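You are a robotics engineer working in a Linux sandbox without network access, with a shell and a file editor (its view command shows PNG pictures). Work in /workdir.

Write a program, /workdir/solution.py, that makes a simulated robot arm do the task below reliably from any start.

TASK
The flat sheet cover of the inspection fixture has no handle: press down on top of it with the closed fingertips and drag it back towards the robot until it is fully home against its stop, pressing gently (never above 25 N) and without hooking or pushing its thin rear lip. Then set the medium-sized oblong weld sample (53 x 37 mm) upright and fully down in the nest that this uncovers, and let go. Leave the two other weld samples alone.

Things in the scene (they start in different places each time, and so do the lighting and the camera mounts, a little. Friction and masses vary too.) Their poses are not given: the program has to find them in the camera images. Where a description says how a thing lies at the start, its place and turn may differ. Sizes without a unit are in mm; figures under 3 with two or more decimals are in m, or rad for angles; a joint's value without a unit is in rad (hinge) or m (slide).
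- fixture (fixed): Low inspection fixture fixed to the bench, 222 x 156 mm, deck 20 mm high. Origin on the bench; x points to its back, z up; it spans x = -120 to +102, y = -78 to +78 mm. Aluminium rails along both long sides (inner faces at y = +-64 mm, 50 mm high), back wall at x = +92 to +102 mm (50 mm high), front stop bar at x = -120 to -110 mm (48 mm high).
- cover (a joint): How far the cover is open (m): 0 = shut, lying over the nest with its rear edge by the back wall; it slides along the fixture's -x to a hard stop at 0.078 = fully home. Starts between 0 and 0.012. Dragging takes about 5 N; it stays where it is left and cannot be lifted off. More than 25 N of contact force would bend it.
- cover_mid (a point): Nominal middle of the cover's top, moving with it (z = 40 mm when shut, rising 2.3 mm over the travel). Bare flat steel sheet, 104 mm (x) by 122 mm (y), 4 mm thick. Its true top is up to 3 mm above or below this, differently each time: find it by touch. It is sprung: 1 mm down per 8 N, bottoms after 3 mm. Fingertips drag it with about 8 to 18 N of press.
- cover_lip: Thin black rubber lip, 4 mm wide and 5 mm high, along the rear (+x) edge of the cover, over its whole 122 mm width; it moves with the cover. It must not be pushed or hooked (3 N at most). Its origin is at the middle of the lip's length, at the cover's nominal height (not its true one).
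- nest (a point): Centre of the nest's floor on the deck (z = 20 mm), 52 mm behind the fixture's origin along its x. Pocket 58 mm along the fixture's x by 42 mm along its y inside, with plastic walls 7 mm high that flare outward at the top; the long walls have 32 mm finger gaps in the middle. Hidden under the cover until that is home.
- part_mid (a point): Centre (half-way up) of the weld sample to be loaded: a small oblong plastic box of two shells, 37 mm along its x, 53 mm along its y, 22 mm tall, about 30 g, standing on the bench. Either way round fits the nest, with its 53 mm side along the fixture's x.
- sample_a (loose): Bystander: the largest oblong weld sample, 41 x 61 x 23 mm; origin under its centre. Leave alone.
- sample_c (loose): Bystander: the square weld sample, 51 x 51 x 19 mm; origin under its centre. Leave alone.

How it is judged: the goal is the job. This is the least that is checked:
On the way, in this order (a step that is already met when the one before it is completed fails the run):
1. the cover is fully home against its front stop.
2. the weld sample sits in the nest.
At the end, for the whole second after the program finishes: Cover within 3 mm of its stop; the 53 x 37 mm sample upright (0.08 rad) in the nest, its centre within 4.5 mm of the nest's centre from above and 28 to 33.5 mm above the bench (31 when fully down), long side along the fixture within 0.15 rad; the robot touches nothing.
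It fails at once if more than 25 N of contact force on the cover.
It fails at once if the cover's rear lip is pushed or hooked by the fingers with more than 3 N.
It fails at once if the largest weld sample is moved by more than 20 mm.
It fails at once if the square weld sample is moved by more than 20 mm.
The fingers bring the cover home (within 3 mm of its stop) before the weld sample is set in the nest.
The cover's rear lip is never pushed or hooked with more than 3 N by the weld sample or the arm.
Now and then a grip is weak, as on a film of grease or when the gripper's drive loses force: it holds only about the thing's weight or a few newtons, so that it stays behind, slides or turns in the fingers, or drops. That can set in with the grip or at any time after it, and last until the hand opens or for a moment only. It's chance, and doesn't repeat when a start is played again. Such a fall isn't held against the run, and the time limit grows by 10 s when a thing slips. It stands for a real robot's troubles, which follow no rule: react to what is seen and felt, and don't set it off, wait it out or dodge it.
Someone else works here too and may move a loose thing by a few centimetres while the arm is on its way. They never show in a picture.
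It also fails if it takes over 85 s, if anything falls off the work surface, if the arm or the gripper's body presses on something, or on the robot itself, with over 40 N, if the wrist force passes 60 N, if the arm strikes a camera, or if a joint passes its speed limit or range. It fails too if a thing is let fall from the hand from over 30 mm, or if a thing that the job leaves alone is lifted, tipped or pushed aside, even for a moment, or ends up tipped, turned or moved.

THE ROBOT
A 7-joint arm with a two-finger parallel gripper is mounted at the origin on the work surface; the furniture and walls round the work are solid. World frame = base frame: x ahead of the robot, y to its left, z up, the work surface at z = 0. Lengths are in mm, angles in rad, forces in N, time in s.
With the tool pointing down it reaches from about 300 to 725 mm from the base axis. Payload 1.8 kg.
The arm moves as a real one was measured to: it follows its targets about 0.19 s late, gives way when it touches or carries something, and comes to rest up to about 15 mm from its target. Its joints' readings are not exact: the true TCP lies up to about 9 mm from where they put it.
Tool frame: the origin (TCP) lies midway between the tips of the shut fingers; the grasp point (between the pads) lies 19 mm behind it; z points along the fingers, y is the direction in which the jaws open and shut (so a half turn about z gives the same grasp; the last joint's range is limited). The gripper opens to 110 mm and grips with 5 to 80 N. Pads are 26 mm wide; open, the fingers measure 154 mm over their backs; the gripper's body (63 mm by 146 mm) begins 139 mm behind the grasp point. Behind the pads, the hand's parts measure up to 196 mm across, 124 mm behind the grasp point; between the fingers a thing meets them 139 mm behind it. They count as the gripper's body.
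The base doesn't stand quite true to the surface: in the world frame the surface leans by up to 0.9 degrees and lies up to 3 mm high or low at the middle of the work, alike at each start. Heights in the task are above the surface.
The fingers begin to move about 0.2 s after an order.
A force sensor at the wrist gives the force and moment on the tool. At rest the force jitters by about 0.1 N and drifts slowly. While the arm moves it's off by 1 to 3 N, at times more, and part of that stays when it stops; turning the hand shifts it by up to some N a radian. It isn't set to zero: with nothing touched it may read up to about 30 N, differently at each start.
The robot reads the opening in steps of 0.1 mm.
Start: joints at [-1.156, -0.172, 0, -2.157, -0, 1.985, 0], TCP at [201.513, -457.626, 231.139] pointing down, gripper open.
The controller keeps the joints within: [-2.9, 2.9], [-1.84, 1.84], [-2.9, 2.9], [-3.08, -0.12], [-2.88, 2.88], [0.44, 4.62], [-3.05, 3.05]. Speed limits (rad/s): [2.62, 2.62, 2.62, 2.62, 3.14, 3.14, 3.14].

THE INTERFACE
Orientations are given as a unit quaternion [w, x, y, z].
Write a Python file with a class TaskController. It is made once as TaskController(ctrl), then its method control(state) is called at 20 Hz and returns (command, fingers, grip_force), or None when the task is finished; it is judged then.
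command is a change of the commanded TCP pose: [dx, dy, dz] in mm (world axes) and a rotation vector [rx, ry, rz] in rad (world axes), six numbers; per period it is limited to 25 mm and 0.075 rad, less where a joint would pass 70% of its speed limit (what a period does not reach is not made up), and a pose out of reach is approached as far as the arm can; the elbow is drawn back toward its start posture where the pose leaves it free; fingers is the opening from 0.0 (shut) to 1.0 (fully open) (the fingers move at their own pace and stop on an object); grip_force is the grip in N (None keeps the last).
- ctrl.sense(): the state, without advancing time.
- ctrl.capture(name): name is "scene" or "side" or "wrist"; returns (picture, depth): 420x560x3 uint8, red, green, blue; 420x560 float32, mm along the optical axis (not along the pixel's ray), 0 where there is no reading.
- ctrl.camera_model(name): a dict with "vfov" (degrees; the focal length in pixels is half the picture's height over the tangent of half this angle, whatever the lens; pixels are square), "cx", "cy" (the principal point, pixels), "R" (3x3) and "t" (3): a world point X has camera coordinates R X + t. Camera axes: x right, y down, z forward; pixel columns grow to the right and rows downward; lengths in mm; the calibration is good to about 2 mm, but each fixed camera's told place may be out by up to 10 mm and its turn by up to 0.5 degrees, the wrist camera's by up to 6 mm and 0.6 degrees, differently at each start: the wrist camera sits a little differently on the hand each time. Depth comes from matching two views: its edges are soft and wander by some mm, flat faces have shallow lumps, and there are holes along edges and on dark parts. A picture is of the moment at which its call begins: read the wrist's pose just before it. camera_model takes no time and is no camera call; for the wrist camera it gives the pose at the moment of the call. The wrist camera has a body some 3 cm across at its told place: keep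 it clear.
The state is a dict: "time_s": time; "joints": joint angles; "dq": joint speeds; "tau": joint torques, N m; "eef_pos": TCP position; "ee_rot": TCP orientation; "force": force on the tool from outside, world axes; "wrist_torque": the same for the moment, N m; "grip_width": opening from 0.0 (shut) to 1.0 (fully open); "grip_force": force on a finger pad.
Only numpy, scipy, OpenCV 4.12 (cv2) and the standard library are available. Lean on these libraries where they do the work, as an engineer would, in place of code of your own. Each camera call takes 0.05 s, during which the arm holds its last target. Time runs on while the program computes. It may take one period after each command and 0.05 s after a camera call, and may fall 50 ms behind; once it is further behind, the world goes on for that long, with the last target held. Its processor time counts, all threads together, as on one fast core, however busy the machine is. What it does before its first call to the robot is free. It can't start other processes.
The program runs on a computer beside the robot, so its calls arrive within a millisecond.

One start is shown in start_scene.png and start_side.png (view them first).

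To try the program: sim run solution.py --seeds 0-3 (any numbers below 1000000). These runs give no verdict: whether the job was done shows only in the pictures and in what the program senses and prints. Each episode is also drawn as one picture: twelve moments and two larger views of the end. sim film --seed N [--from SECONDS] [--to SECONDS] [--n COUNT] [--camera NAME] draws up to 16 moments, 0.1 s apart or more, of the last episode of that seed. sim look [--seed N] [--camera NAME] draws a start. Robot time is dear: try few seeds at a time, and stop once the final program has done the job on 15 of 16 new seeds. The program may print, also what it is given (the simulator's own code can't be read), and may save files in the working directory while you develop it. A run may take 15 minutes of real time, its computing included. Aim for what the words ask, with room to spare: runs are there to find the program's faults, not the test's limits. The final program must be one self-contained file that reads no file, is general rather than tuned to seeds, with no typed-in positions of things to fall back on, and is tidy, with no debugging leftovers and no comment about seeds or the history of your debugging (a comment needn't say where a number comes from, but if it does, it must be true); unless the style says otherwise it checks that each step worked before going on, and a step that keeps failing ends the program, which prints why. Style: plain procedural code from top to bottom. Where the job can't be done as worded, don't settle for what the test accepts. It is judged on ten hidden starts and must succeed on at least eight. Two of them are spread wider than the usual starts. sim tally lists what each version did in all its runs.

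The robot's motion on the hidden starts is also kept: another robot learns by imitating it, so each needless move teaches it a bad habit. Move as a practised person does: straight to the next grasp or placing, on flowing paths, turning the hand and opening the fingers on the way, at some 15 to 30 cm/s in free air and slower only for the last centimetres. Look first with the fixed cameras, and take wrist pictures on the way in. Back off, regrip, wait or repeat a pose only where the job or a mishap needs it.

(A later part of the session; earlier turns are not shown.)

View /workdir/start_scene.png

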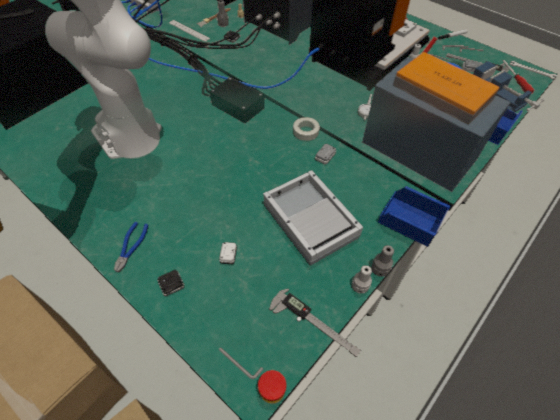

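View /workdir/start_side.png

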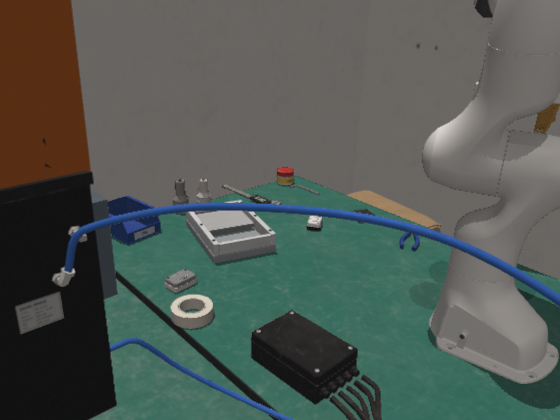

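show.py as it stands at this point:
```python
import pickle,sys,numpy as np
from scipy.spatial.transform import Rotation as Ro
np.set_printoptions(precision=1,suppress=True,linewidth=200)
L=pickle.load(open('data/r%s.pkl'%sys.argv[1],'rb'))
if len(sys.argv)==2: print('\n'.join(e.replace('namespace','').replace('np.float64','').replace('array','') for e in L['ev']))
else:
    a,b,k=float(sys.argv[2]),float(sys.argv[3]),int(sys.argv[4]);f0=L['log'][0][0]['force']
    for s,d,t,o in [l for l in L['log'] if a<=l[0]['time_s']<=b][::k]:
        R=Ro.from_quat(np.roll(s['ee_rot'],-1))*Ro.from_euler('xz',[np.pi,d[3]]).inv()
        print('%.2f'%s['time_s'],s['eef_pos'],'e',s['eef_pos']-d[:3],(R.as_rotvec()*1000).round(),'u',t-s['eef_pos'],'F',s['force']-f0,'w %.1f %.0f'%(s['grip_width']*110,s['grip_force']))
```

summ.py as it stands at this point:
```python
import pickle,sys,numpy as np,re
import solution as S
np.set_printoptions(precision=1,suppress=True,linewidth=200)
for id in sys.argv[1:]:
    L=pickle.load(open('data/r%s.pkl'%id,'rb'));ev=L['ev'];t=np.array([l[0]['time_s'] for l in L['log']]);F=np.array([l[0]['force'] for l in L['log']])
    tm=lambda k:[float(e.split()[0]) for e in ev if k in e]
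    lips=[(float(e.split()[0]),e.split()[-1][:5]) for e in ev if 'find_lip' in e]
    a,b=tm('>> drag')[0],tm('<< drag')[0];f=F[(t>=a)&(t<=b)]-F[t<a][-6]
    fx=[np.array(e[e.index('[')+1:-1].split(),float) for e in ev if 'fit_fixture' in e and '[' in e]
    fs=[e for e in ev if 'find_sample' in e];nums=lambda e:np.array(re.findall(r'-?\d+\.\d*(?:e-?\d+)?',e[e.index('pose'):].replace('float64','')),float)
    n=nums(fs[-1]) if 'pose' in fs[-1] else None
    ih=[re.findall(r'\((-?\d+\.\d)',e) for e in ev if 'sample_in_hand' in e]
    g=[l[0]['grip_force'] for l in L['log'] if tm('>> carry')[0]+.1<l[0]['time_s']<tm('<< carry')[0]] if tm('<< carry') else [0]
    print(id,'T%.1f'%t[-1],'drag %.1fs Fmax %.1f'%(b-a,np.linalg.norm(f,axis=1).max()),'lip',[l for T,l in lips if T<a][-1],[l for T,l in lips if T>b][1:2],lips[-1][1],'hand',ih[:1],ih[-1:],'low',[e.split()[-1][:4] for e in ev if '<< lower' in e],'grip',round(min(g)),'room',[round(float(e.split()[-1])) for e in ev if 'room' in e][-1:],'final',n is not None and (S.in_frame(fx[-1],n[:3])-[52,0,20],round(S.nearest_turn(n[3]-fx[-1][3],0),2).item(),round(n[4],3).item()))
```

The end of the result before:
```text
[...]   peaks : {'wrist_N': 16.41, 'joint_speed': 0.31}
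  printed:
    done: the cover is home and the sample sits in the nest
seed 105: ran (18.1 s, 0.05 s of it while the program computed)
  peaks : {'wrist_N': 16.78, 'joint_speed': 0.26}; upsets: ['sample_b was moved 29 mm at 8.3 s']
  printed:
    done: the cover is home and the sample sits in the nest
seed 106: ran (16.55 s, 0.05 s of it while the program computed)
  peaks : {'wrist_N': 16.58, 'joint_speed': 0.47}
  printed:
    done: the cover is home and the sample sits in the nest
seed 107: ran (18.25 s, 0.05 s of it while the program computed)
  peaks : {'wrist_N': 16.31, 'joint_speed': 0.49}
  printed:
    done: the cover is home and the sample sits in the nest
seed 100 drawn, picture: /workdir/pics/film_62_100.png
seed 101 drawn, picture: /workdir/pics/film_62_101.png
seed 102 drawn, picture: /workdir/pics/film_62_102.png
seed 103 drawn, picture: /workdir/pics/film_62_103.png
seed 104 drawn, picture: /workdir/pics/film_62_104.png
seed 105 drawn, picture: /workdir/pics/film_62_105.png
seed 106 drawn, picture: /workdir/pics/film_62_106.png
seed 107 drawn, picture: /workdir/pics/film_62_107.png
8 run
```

```bash
cd /workdir; python3 show.py 1695 | sed -n '/<< reach/,$p' | grep -v -e lip -e cover_h -e room -e fit_f| cut -c1-130 | head -30; python3 show.py 1695 8.4 11 1
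```

```text
9.80 << reach_sample (([ 572.07, -101.02,    4.19,    0.02]), True)
9.80 >> close_on_sample
10.20 << close_on_sample True
10.20 >> carry_to_nest
10.80 << carry_to_nest None
10.80 >> look_for_sample
11.85 find_sample 15 (pose=([ 574.32, -102.58,    4.67,    0.04]), tilt=(0.010750068640352646), mismatch=(2.090777729654683))
11.85 << look_for_sample 
11.85 sits_in_nest 15 False
11.85 >> reach_sample
11.90 find_sample 16 (pose=([ 573.66, -101.7 ,    4.57,    0.04]), tilt=(0.008296405322784292), mismatch=(1.0166436343607153))
12.10 find_sample 17 (pose=([ 573.73, -101.93,    4.45,    0.05]), tilt=(0.006020045630962614), mismatch=(0.9175739309557065))
12.35 find_sample 18 (pose=([ 573.41, -101.44,    4.39,    0.05]), tilt=(0.003285856350104216), mismatch=(1.5421657873607275))
12.60 find_sample 19 (pose=([ 574.11, -100.68,    4.35,    0.05]), tilt=(0.005091398207237244), mismatch=(1.8569668501251753))
12.85 find_sample 20 (pose=([ 574.13, -101.  ,    4.37,    0.03]), tilt=(0.009002399642298441), mismatch=(1.5171361640495713))
13.10 find_sample 21 (pose=([ 575.08, -100.58,    4.2 ,    0.07]), tilt=(0.006648376314113506), mismatch=(0.669517351162335))
13.35 find_sample 22 (pose=([ 574.16, -100.19,    4.24,    0.03]), tilt=(0.004036237835311873), mismatch=(1.742506105146165))
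13.80 << reach_sample (([ 574.16, -100.19,    4.24,    0.03]), True)
13.80 >> close_on_sample
14.20 << close_on_sample True
14.20 >> carry_to_nest
14.80 << carry_to_nest None
14.80 >> look_for_sample
15.85 find_sample 23 (pose=([ 574.85, -103.85,    4.63,    0.06]), tilt=(0.00224903521817914), mismatch=(2.5356172920175086))
15.85 << look_for_sample 
15.85 sits_in_nest 23 False
15.85 >> reach_sample
15.90 find_sample 24 (pose=([ 574.22, -104.73,    4.67,    0.03]), tilt=(0.0034044128293784512), mismatch=(0.9837832799487131))
16.10 find_sample 25 (pose=([ 574.63, -103.55,    4.39,    0.04]), tilt=(0.0026589455983901463), mismatch=(0.06983997844663187))
16.35 find_sample 26 (pose=([ 574.31, -104.15,    4.35,    0.03]), tilt=(0.007127011238546514), mismatch=(2.141228888734692))
8.40 [564.7 -93.2  87.1] e [-6.5  1.9  4.4] [-9.  3.  3.] u [  9.8  -4.  -15.3] F [1.1 1.4 0.4] w 90.0 0
8.45 [565.7 -96.   82.4] e [-6.   1.   4.1] [-8.  4.  2.] u [ 10.5  -1.  -14.4] F [ 1.3  1.5 -0.4] w 90.0 0
8.50 [566.4 -97.9  78. ] e [-5.4 -0.2  3.6] [-8.  5.  0.] u [  9.    2.2 -11.6] F [ 0.8  1.4 -0.5] w 90.0 0
8.55 [567.4 -98.9  74.1] e [-4.5 -1.1  2.9] [-7.  5. -0.] u [ 8.4  3.8 -9.6] F [ 0.6  1.7 -0.2] w 90.0 0
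8.65 [568.3 -98.8  67.9] e [-3.5 -1.   0.8] [-7.  6.  1.] u [ 7.3  3.8 -4.8] F [ 0.5  2.  -0.5] w 81.0 0
8.70 [568.5 -98.4  65.7] e [-3.4 -0.5 -0.5] [-6.  7.  1.] u [ 8.5  1.7 -4.6] F [ 0.6  2.  -0.6] w 68.8 0
8.75 [568.5 -98.1  64.1] e [-3.3  0.2 -1.6] [-5.  8.  1.] u [ 9.4  0.3 -4.3] F [ 0.7  2.2 -0.3] w 64.4 0
8.80 [568.9 -98.   63.1] e [-2.8  0.8 -2. ] [-5.  7.  1.] u [ 9.6 -0.7 -5.4] F [ 0.4  2.  -0.4] w 62.8 0
8.90 [570.5 -98.3  61.6] e [-1.   1.8 -0.6] [-4.  4.  0.] u [ 7.7 -1.3 -7.2] F [0.5 2.1 0.3] w 62.1 0
8.95 [571.2 -98.8  60.5] e [-0.3  2.   0.8] [-4.  2.  0.] u [  6.   -2.3 -15.3] F [0.6 2.2 0. ] w 62.0 0
9.00 [571.5 -99.5  59.1] e [0.  1.9 2.5] [-4.  2. -0.] u [  5.6  -1.6 -19.2] F [0.5 2.1 0.4] w 62.0 0
9.05 [ 571.7 -100.3   57.1] e [0.3 1.4 3.8] [-3.  2. -1.] u [  5.7  -0.7 -21.9] F [0.9 2.2 0.6] w 62.0 0
9.15 [ 572.7 -102.1   50. ] e [ 1.2 -0.3  3.7] [-3.  1.  1.] u [  4.6   1.6 -18.9] F [0.7 1.9 1. ] w 62.0 0
9.20 [ 573.3 -102.8   45.4] e [ 1.7 -1.   2.6] [-3.  1.  2.] u [  2.7   3.9 -20.1] F [1.  2.1 0.5] w 62.0 0
9.25 [ 573.4 -103.1   40.7] e [ 1.8 -1.3  1.4] [-3.  2.  2.] u [  2.1   4.6 -16.7] F [1.  2.  0.1] w 62.0 0
9.30 [ 573.4 -103.1   36.1] e [ 1.9 -1.3  0.3] [-3.  3.  1.] u [  2.1   4.6 -14.2] F [ 0.9  2.2 -0.1] w 62.0 0
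9.40 [ 573.7 -102.1   28.3] e [ 2.5 -0.4 -0.5] [-2.  4. -2.] u [ 1.5  3.5 -8.6] F [ 0.5  2.2 -0.8] w 62.0 0
9.45 [ 574.  -101.6   25.3] e [ 2.9  0.  -0. ] [-1.  4. -4.] u [-0.   2.3 -9.9] F [ 0.6  2.3 -0.4] w 62.0 0
9.50 [ 574.1 -101.2   22.9] e [3.  0.4 1. ] [-1.  4. -4.] u [ -0.9   1.7 -10.3] F [ 0.7  2.3 -0.5] w 62.0 0
9.55 [ 574.2 -101.    20.9] e [3.  0.4 2.2] [-1.  3. -3.] u [ -1.1   1.5 -10.7] F [1.  2.6 0.1] w 62.0 0
9.60 [ 574.1 -101.1   19. ] e [2.6 0.3 2.9] [-1.  2. -0.] u [ -1.2   1.8 -10.6] F [0.7 2.5 0.3] w 62.0 0
9.65 [ 573.7 -101.3   16.9] e [2.1 0.  2.9] [-1.  2.  3.] u [-0.7  2.3 -9.1] F [0.8 1.9 0.2] w 62.0 0
9.70 [ 573.1 -101.5   15. ] e [ 1.4 -0.3  2.3] [-1.  2.  5.] u [ 0.   2.9 -6.6] F [0.7 2.  0.2] w 62.0 0
9.75 [ 572.6 -101.7   13.1] e [ 0.7 -0.5  1.2] [-1.  2.  6.] u [ 0.7  3.3 -3.9] F [0.4 2.  0.2] w 62.0 0
9.80 [ 572.1 -101.6   11.7] e [ 0.2 -0.5  0.1] [-0.  3.  4.] u [ 1.3  3.4 -1.5] F [0.2 1.7 0.1] w 62.0 0
9.85 [ 572.  -101.5   10.9] e [ 0.  -0.4 -0.6] [-0.  4.  1.] u [ 1.4  3.2 -0. ] F [ 0.3  1.9 -0.3] w 62.0 0
9.90 [ 572.1 -101.2   10.7] e [ 0.1 -0.1 -0.8] [ 0.  3. -1.] u [0.9 2.7 0.1] F [ 0.3  1.9 -0.4] w 62.0 0
9.95 [ 572.5 -100.9   10.8] e [ 0.4  0.1 -0.8] [ 1.  2. -2.] u [ 0.2  2.2 -0.5] F [ 0.5  2.  -0.1] w 62.0 0
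10.00 [ 572.7 -100.7   10.8] e [ 0.7  0.3 -0.7] [ 1.  2. -3.] u [-0.8  1.8 -0.9] F [ 0.7  2.2 -0. ] w 62.0 0
10.05 [ 572.9 -100.5   10.9] e [ 0.8  0.5 -0.7] [ 1.  1. -2.] u [-1.2  1.5 -0.8] F [0.7 2.3 0.2] w 52.9 0
10.10 [ 572.9 -100.5   10.9] e [ 0.8  0.5 -0.7] [ 1.  1. -2.] u [-1.3  1.4 -0.7] F [ 0.   1.1 -0.6] w 36.1 5
10.15 [ 572.9 -100.6   10.9] e [ 0.8  0.4 -0.7] [ 1.  1. -1.] u [-1.4  1.5 -0.6] F [0.7 2.4 0.7] w 34.9 25
10.20 [ 572.9 -100.7   10.9] e [ 0.8  0.3 -0.7] [ 2.  1. -1.] u [-1.6  1.7 -0.5] F [0.7 2.  0.5] w 34.9 25
10.25 [ 572.9 -100.8   10.9] e [ 0.8  0.2 -0.7] [ 2.  1. -1.] u [-1.9  1.7  1.4] F [0.7 2.  0.1] w 34.9 25
10.30 [ 572.9 -100.9   10.9] e [ 0.8  0.1 -0.7] [ 2.  1. -2.] u [-2.2  1.9  3.5] F [ 0.7  2.  -0. ] w 35.3 14
10.35 [ 572.9 -100.9   10.8] e [ 0.8  0.1 -0.7] [ 2.  1. -2.] u [-2.4  1.7  6. ] F [0.5 1.9 0.1] w 36.6 3
10.40 [ 572.9 -100.9   10.9] e [ 0.9  0.1 -0.7] [ 2.  1. -2.] u [-2.7  1.7  9.4] F [ 0.7  2.2 -0.2] w 36.8 2
10.45 [ 573.  -101.    11.1] e [ 1.   0.  -0.5] [ 2.  0. -2.] u [-3.1  1.7 13.3] F [ 0.6  2.2 -0.3] w 36.8 2
10.50 [ 573.4 -101.1   11.8] e [ 1.3 -0.1 -0.2] [ 2. -1. -2.] u [-3.9  1.9 17.4] F [ 0.6  2.1 -0.7] w 36.6 2
10.55 [ 574.2 -101.2   13.2] e [ 2.1 -0.2 -0. ] [ 2. -3. -2.] u [-5.5  2.5 21.3] F [ 0.5  1.9 -1.2] w 36.6 2
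10.60 [ 575.4 -101.4   15.6] e [ 3.4 -0.4 -0.2] [ 1. -7. -2.] u [-7.6  4.5 25.1] F [ 1.   2.1 -1.2] w 36.6 2
10.65 [ 577.1 -101.6   18.8] e [ 5.  -0.6 -0.8] [  1. -12.  -2.] u [-10.3   7.1  29.5] F [ 0.9  1.8 -0.9] w 36.4 2
10.70 [ 578.1 -101.4   22.9] e [ 6.1 -0.3 -2. ] [  0. -16.  -1.] u [-12.4   9.8  33.1] F [ 0.9  1.5 -0.5] w 36.0 2
10.75 [ 577.8 -100.4   27.8] e [ 5.7  0.6 -3.5] [  1. -16.  -0.] u [-11.1  12.3  35.3] F [ 1.   1.7 -1.1] w 28.2 0
10.80 [576.7 -98.7  33.8] e [ 6.6 10.1 -6.5] [  3. -14.  12.] u [-6.9 14.3 36.1] F [-0.   2.1 -1. ] w 9.8 0
10.85 [575.7 -96.2  40.7] e [ 4.6  8.5 -6.5] [  5. -11.  10.] u [-7.6  6.1 36.6] F [-0.5  2.3 -0.2] w 3.4 0
10.90 [575.8 -93.3  48.4] e [ 3.6  7.3 -5.7] [  6. -12.   9.] u [-3.6  8.  34.9] F [0.5 2.7 0.1] w 1.2 0
10.95 [576.3 -90.8  56.5] e [ 3.1  5.7 -4.4] [  8. -13.   7.] u [-4.9  6.9 31.1] F [0.7 2.9 0.6] w 0.4 0
11.00 [577.3 -88.8  64.8] e [ 3.   3.6 -3. ] [  9. -16.   5.] u [-6.2  7.5 26.8] F [0.5 1.4 0.4] w 0.4 0
```

```bash
cd /workdir; sed -i 's/0,4.,0,0/0,6.,0,0/' miss_tail.py; cat solution.py dbg_tail.py miss_tail.py > dev_miss.py; sim run dev_miss.py --seeds 2 | grep -v drawn; python3 summ.py 430; sim run solution.py --seeds 108-115 | sed 's/(forces smoothed.*limit)//' | tee f2.txt; python3 - <<'E'
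import cv2,numpy as np,re
P=re.findall(r'picture: (\S+)',open('f1.txt').read()+open('f2.txt').read());T=[]
for p in P:
    o=cv2.imread(p)[675:,:600][90:400,120:480].copy();cv2.putText(o,p[-7:-4],(5,22),0,.7,(0,255,255),2);T.append(cv2.resize(o,None,fx=1.3,fy=1.3))
cv2.imwrite('a.png',np.vstack([np.hstack(T[i:i+4]) for i in range(0,16,4)]))
E
```

View /workdir/a.png

```text
seed 2: ran (18.77 s, 0.12 s of it while the program computed)
  peaks (forces smoothed over 0.04 s; joint_speed as a share of its limit): {'wrist_N': 17.31, 'joint_speed': 0.36}; upsets: ['sample_b was moved 19 mm at 2.5 s']
  printed:
    the sample stands 4.4 mm too high: lifting it to line it up again
    done: the cover is home and the sample sits in the nest
    ID 430
1 run
430 T17.3 drag 2.4s Fmax 17.5 lip 79.35 ['9.861'] 9.861 hand [['-1.8', '6.9']] [['-1.9', '6.9']] low ['4.36', '0.48'] grip 25 room [222] final (array([1.6, 0.2, 1.2]), 0.02, 0.003)
seed 108: ran (18.8 s, 0.05 s of it while the program computed)
  peaks : {'wrist_N': 16.38, 'joint_speed': 0.31}; upsets: ['sample_b was moved 27 mm at 8.4 s']
  printed:
    done: the cover is home and the sample sits in the nest
seed 109: ran (17.57 s, 0.07 s of it while the program computed)
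  peaks : {'wrist_N': 16.6, 'joint_speed': 0.22}
  printed:
    done: the cover is home and the sample sits in the nest
seed 110: ran (17.0 s, 0.05 s of it while the program computed)
  peaks : {'wrist_N': 16.34, 'joint_speed': 0.21}
  printed:
    done: the cover is home and the sample sits in the nest
seed 111: ran (16.67 s, 0.07 s of it while the program computed)
  peaks : {'wrist_N': 16.43, 'joint_speed': 0.21}
  printed:
    done: the cover is home and the sample sits in the nest
seed 112: ran (17.4 s)
  peaks : {'wrist_N': 16.62, 'joint_speed': 0.2}
  printed:
    done: the cover is home and the sample sits in the nest
seed 113: ran (16.85 s)
  peaks : {'wrist_N': 16.43, 'joint_speed': 0.3}
  printed:
    done: the cover is home and the sample sits in the nest
seed 114: ran (21.6 s)
  peaks : {'wrist_N': 15.76, 'joint_speed': 0.18}
  printed:
    the sample slipped out of the fingers
    done: the cover is home and the sample sits in the nest
seed 115: ran (16.6 s)
  peaks : {'wrist_N': 17.24, 'joint_speed': 0.3}
  printed:
    done: the cover is home and the sample sits in the nest
seed 108 drawn, picture: /workdir/pics/film_71_108.png
seed 109 drawn, picture: /workdir/pics/film_71_109.png
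seed 110 drawn, picture: /workdir/pics/film_71_110.png
seed 111 drawn, picture: /workdir/pics/film_71_111.png
seed 112 drawn, picture: /workdir/pics/film_71_112.png
seed 113 drawn, picture: /workdir/pics/film_71_113.png
seed 114 drawn, picture: /workdir/pics/film_71_114.png
seed 115 drawn, picture: /workdir/pics/film_71_115.png
8 run
```

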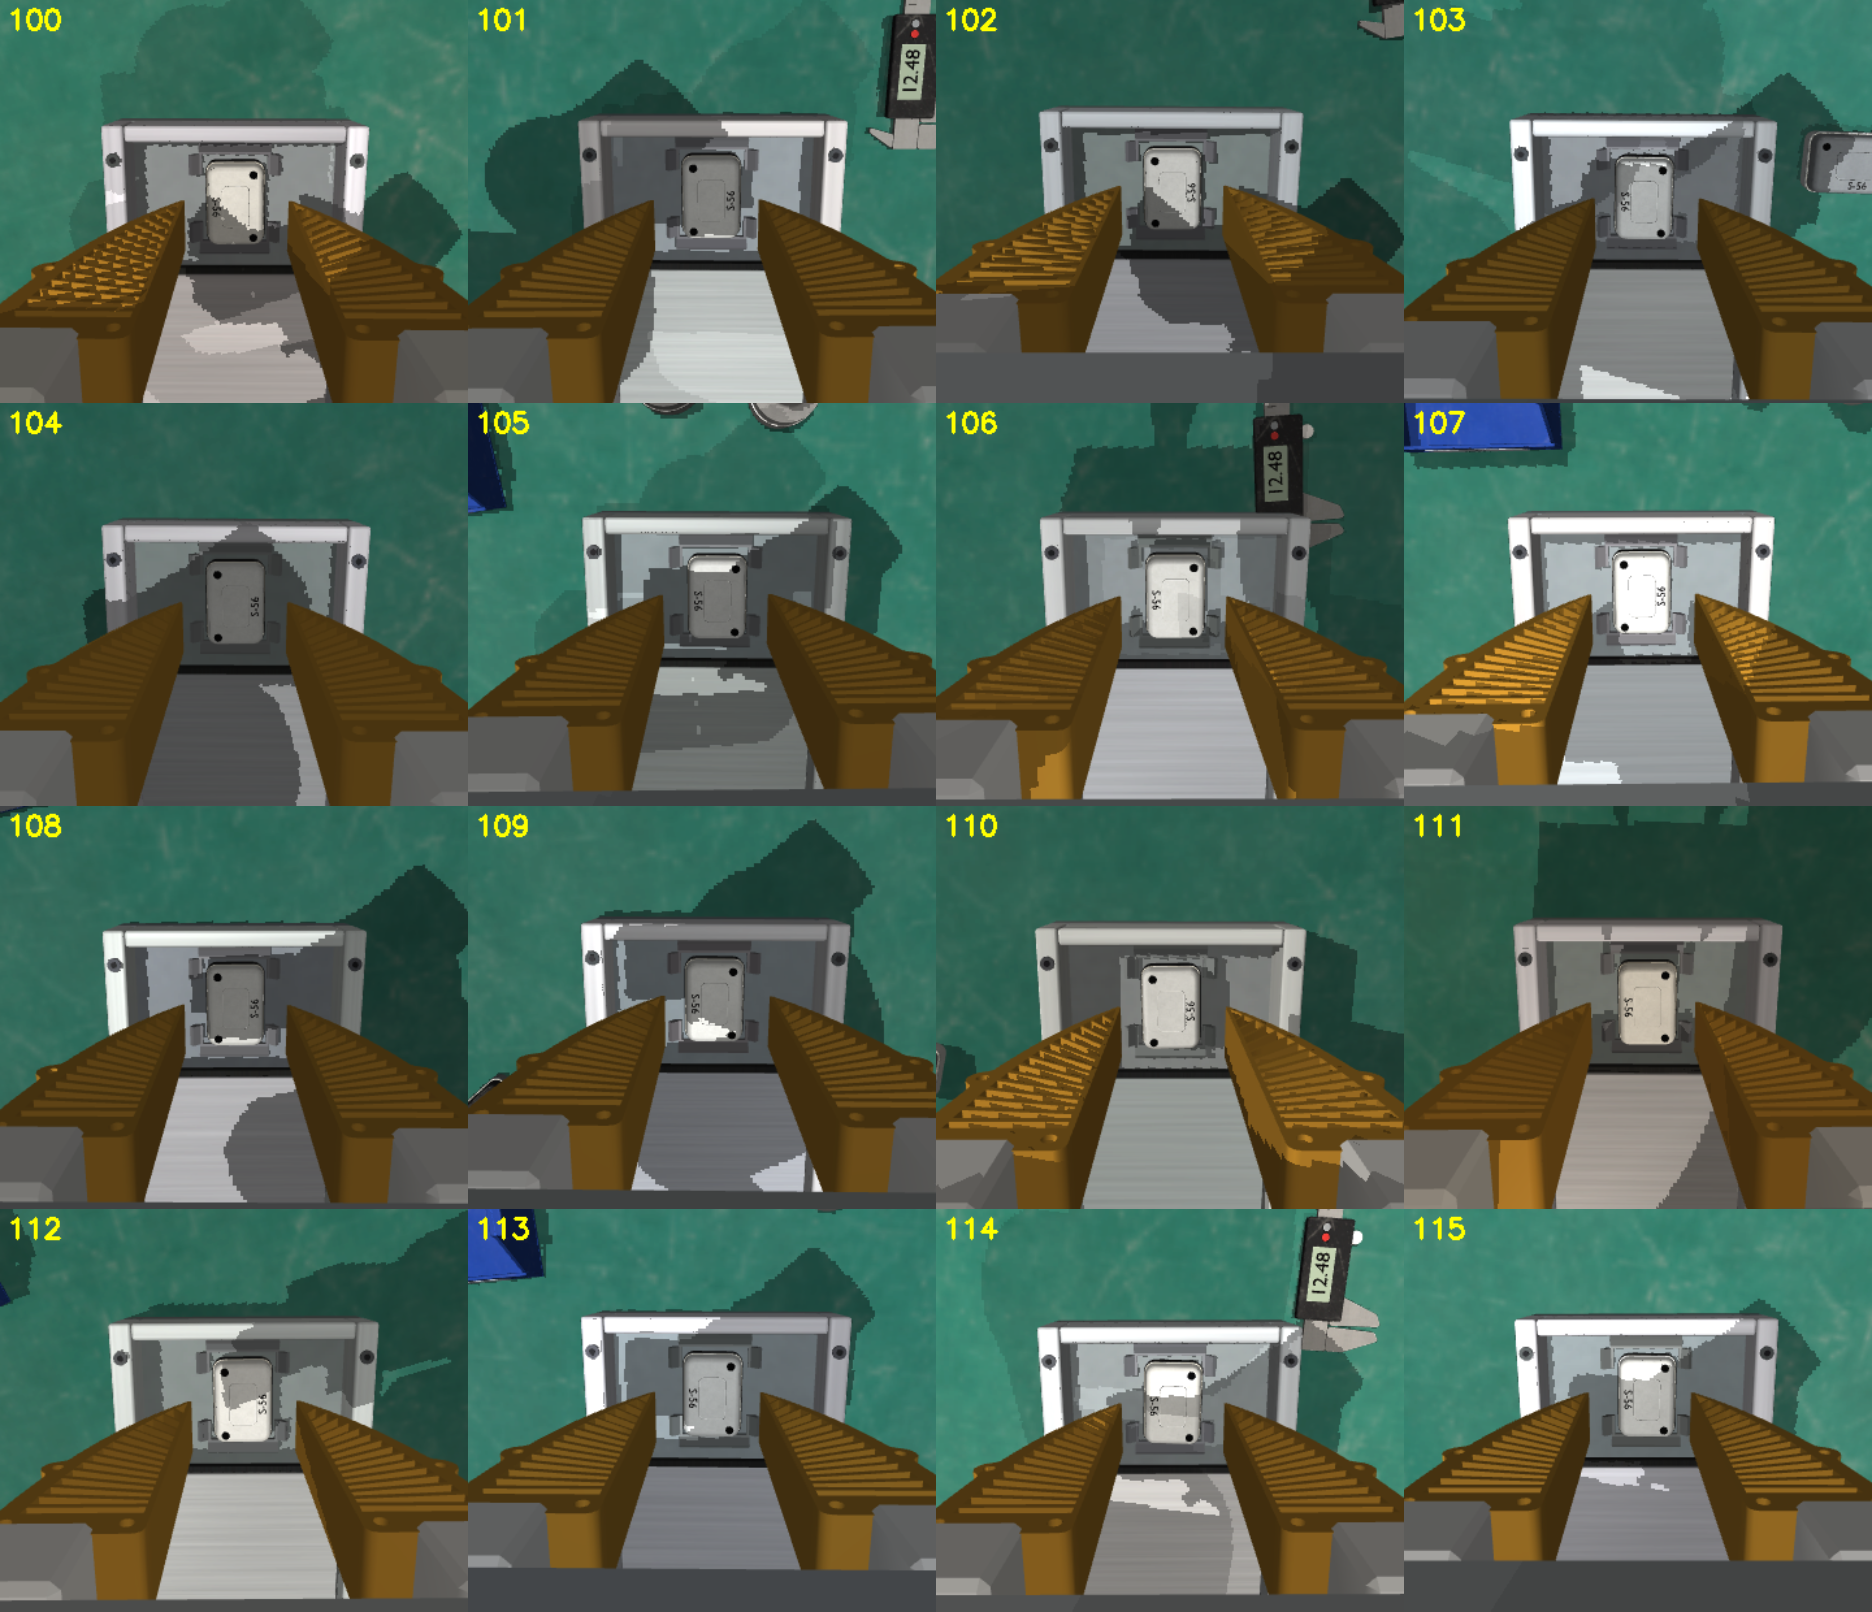

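```bash
cd /workdir; sim film --seed 102 --from 9.5 --to 14 --n 12 --camera wrist; sim film --seed 114 --from 9.5 --to 15 --n 12 --camera wrist; sim tally | tail -12; python3 - <<'E'
import cv2,numpy as np,glob,os
P=sorted(glob.glob('pics/*.png'),key=os.path.getmtime)[-2:];print(P);I=[cv2.imread(p) for p in P];cv2.imwrite('a.png',np.vstack(I))
E
grep -n -i -e seed -e debug -e 'open(' solution.py
```

View /workdir/a.png

```text
picture: /workdir/pics/part_0_102.png
picture: /workdir/pics/part_1_114.png
version 5, dev.py: 4 runs, on seeds 1-4; peak wrist force 16 N, highest fall 0 mm, largest shift of a thing to be left alone 0 mm
version 6, dev.py: 8 runs, on seeds 5-12; peak wrist force 17 N, highest fall 0 mm, largest shift of a thing to be left alone 0 mm
version 7, dev.py: 2 runs, on seeds 8-9; peak wrist force 16 N, highest fall 0 mm, largest shift of a thing to be left alone 0 mm
version 8, dev.py: 12 runs, on seeds 13-24; peak wrist force 17 N, highest fall 0 mm, largest shift of a thing to be left alone 338 mm
version 9, dev.py: 2 runs, on seeds 13,22; peak wrist force 16 N, highest fall 0 mm, largest shift of a thing to be left alone 338 mm
version 10, sw.py: 2 runs, on seeds 0-1; peak wrist force 2 N, highest fall 0 mm, largest shift of a thing to be left alone 0 mm
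version 11, dev.py: 3 runs, on seeds 13,22-23; peak wrist force 17 N, highest fall 0 mm, largest shift of a thing to be left alone 0 mm
version 12, dev.py: 1 runs, on seeds 23; peak wrist force 17 N, highest fall 0 mm, largest shift of a thing to be left alone 0 mm
version 13, dev_inj.py: 6 runs, on seeds 1-6; peak wrist force 17 N, highest fall 37 mm, largest shift of a thing to be left alone 0 mm
version 14, dev_miss.py: 1 runs, on seeds 1; peak wrist force 16 N, highest fall 0 mm, largest shift of a thing to be left alone 0 mm
version 15, solution.py as it stands: 16 runs, on seeds 100-115; peak wrist force 17 N, highest fall 0 mm, largest shift of a thing to be left alone 0 mm
version 16, dev_miss.py: 1 runs, on seeds 2; peak wrist force 17 N, highest fall 0 mm, largest shift of a thing to be left alone 0 mm
['pics/part_0_102.png', 'pics/part_1_114.png']
```

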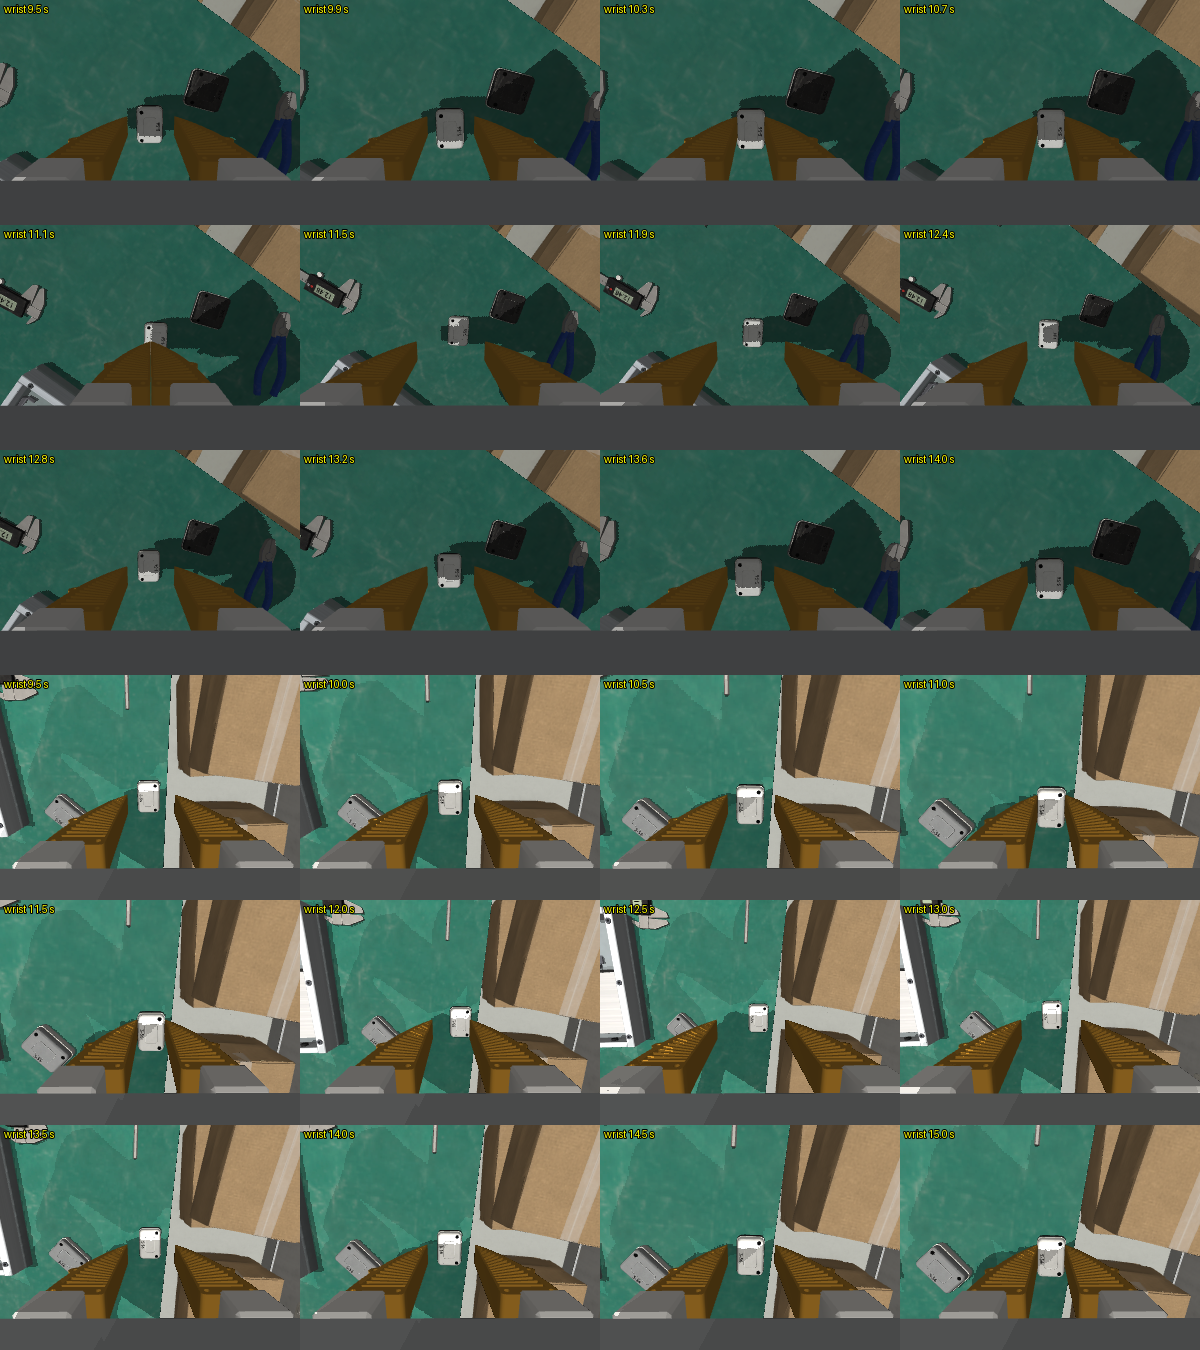

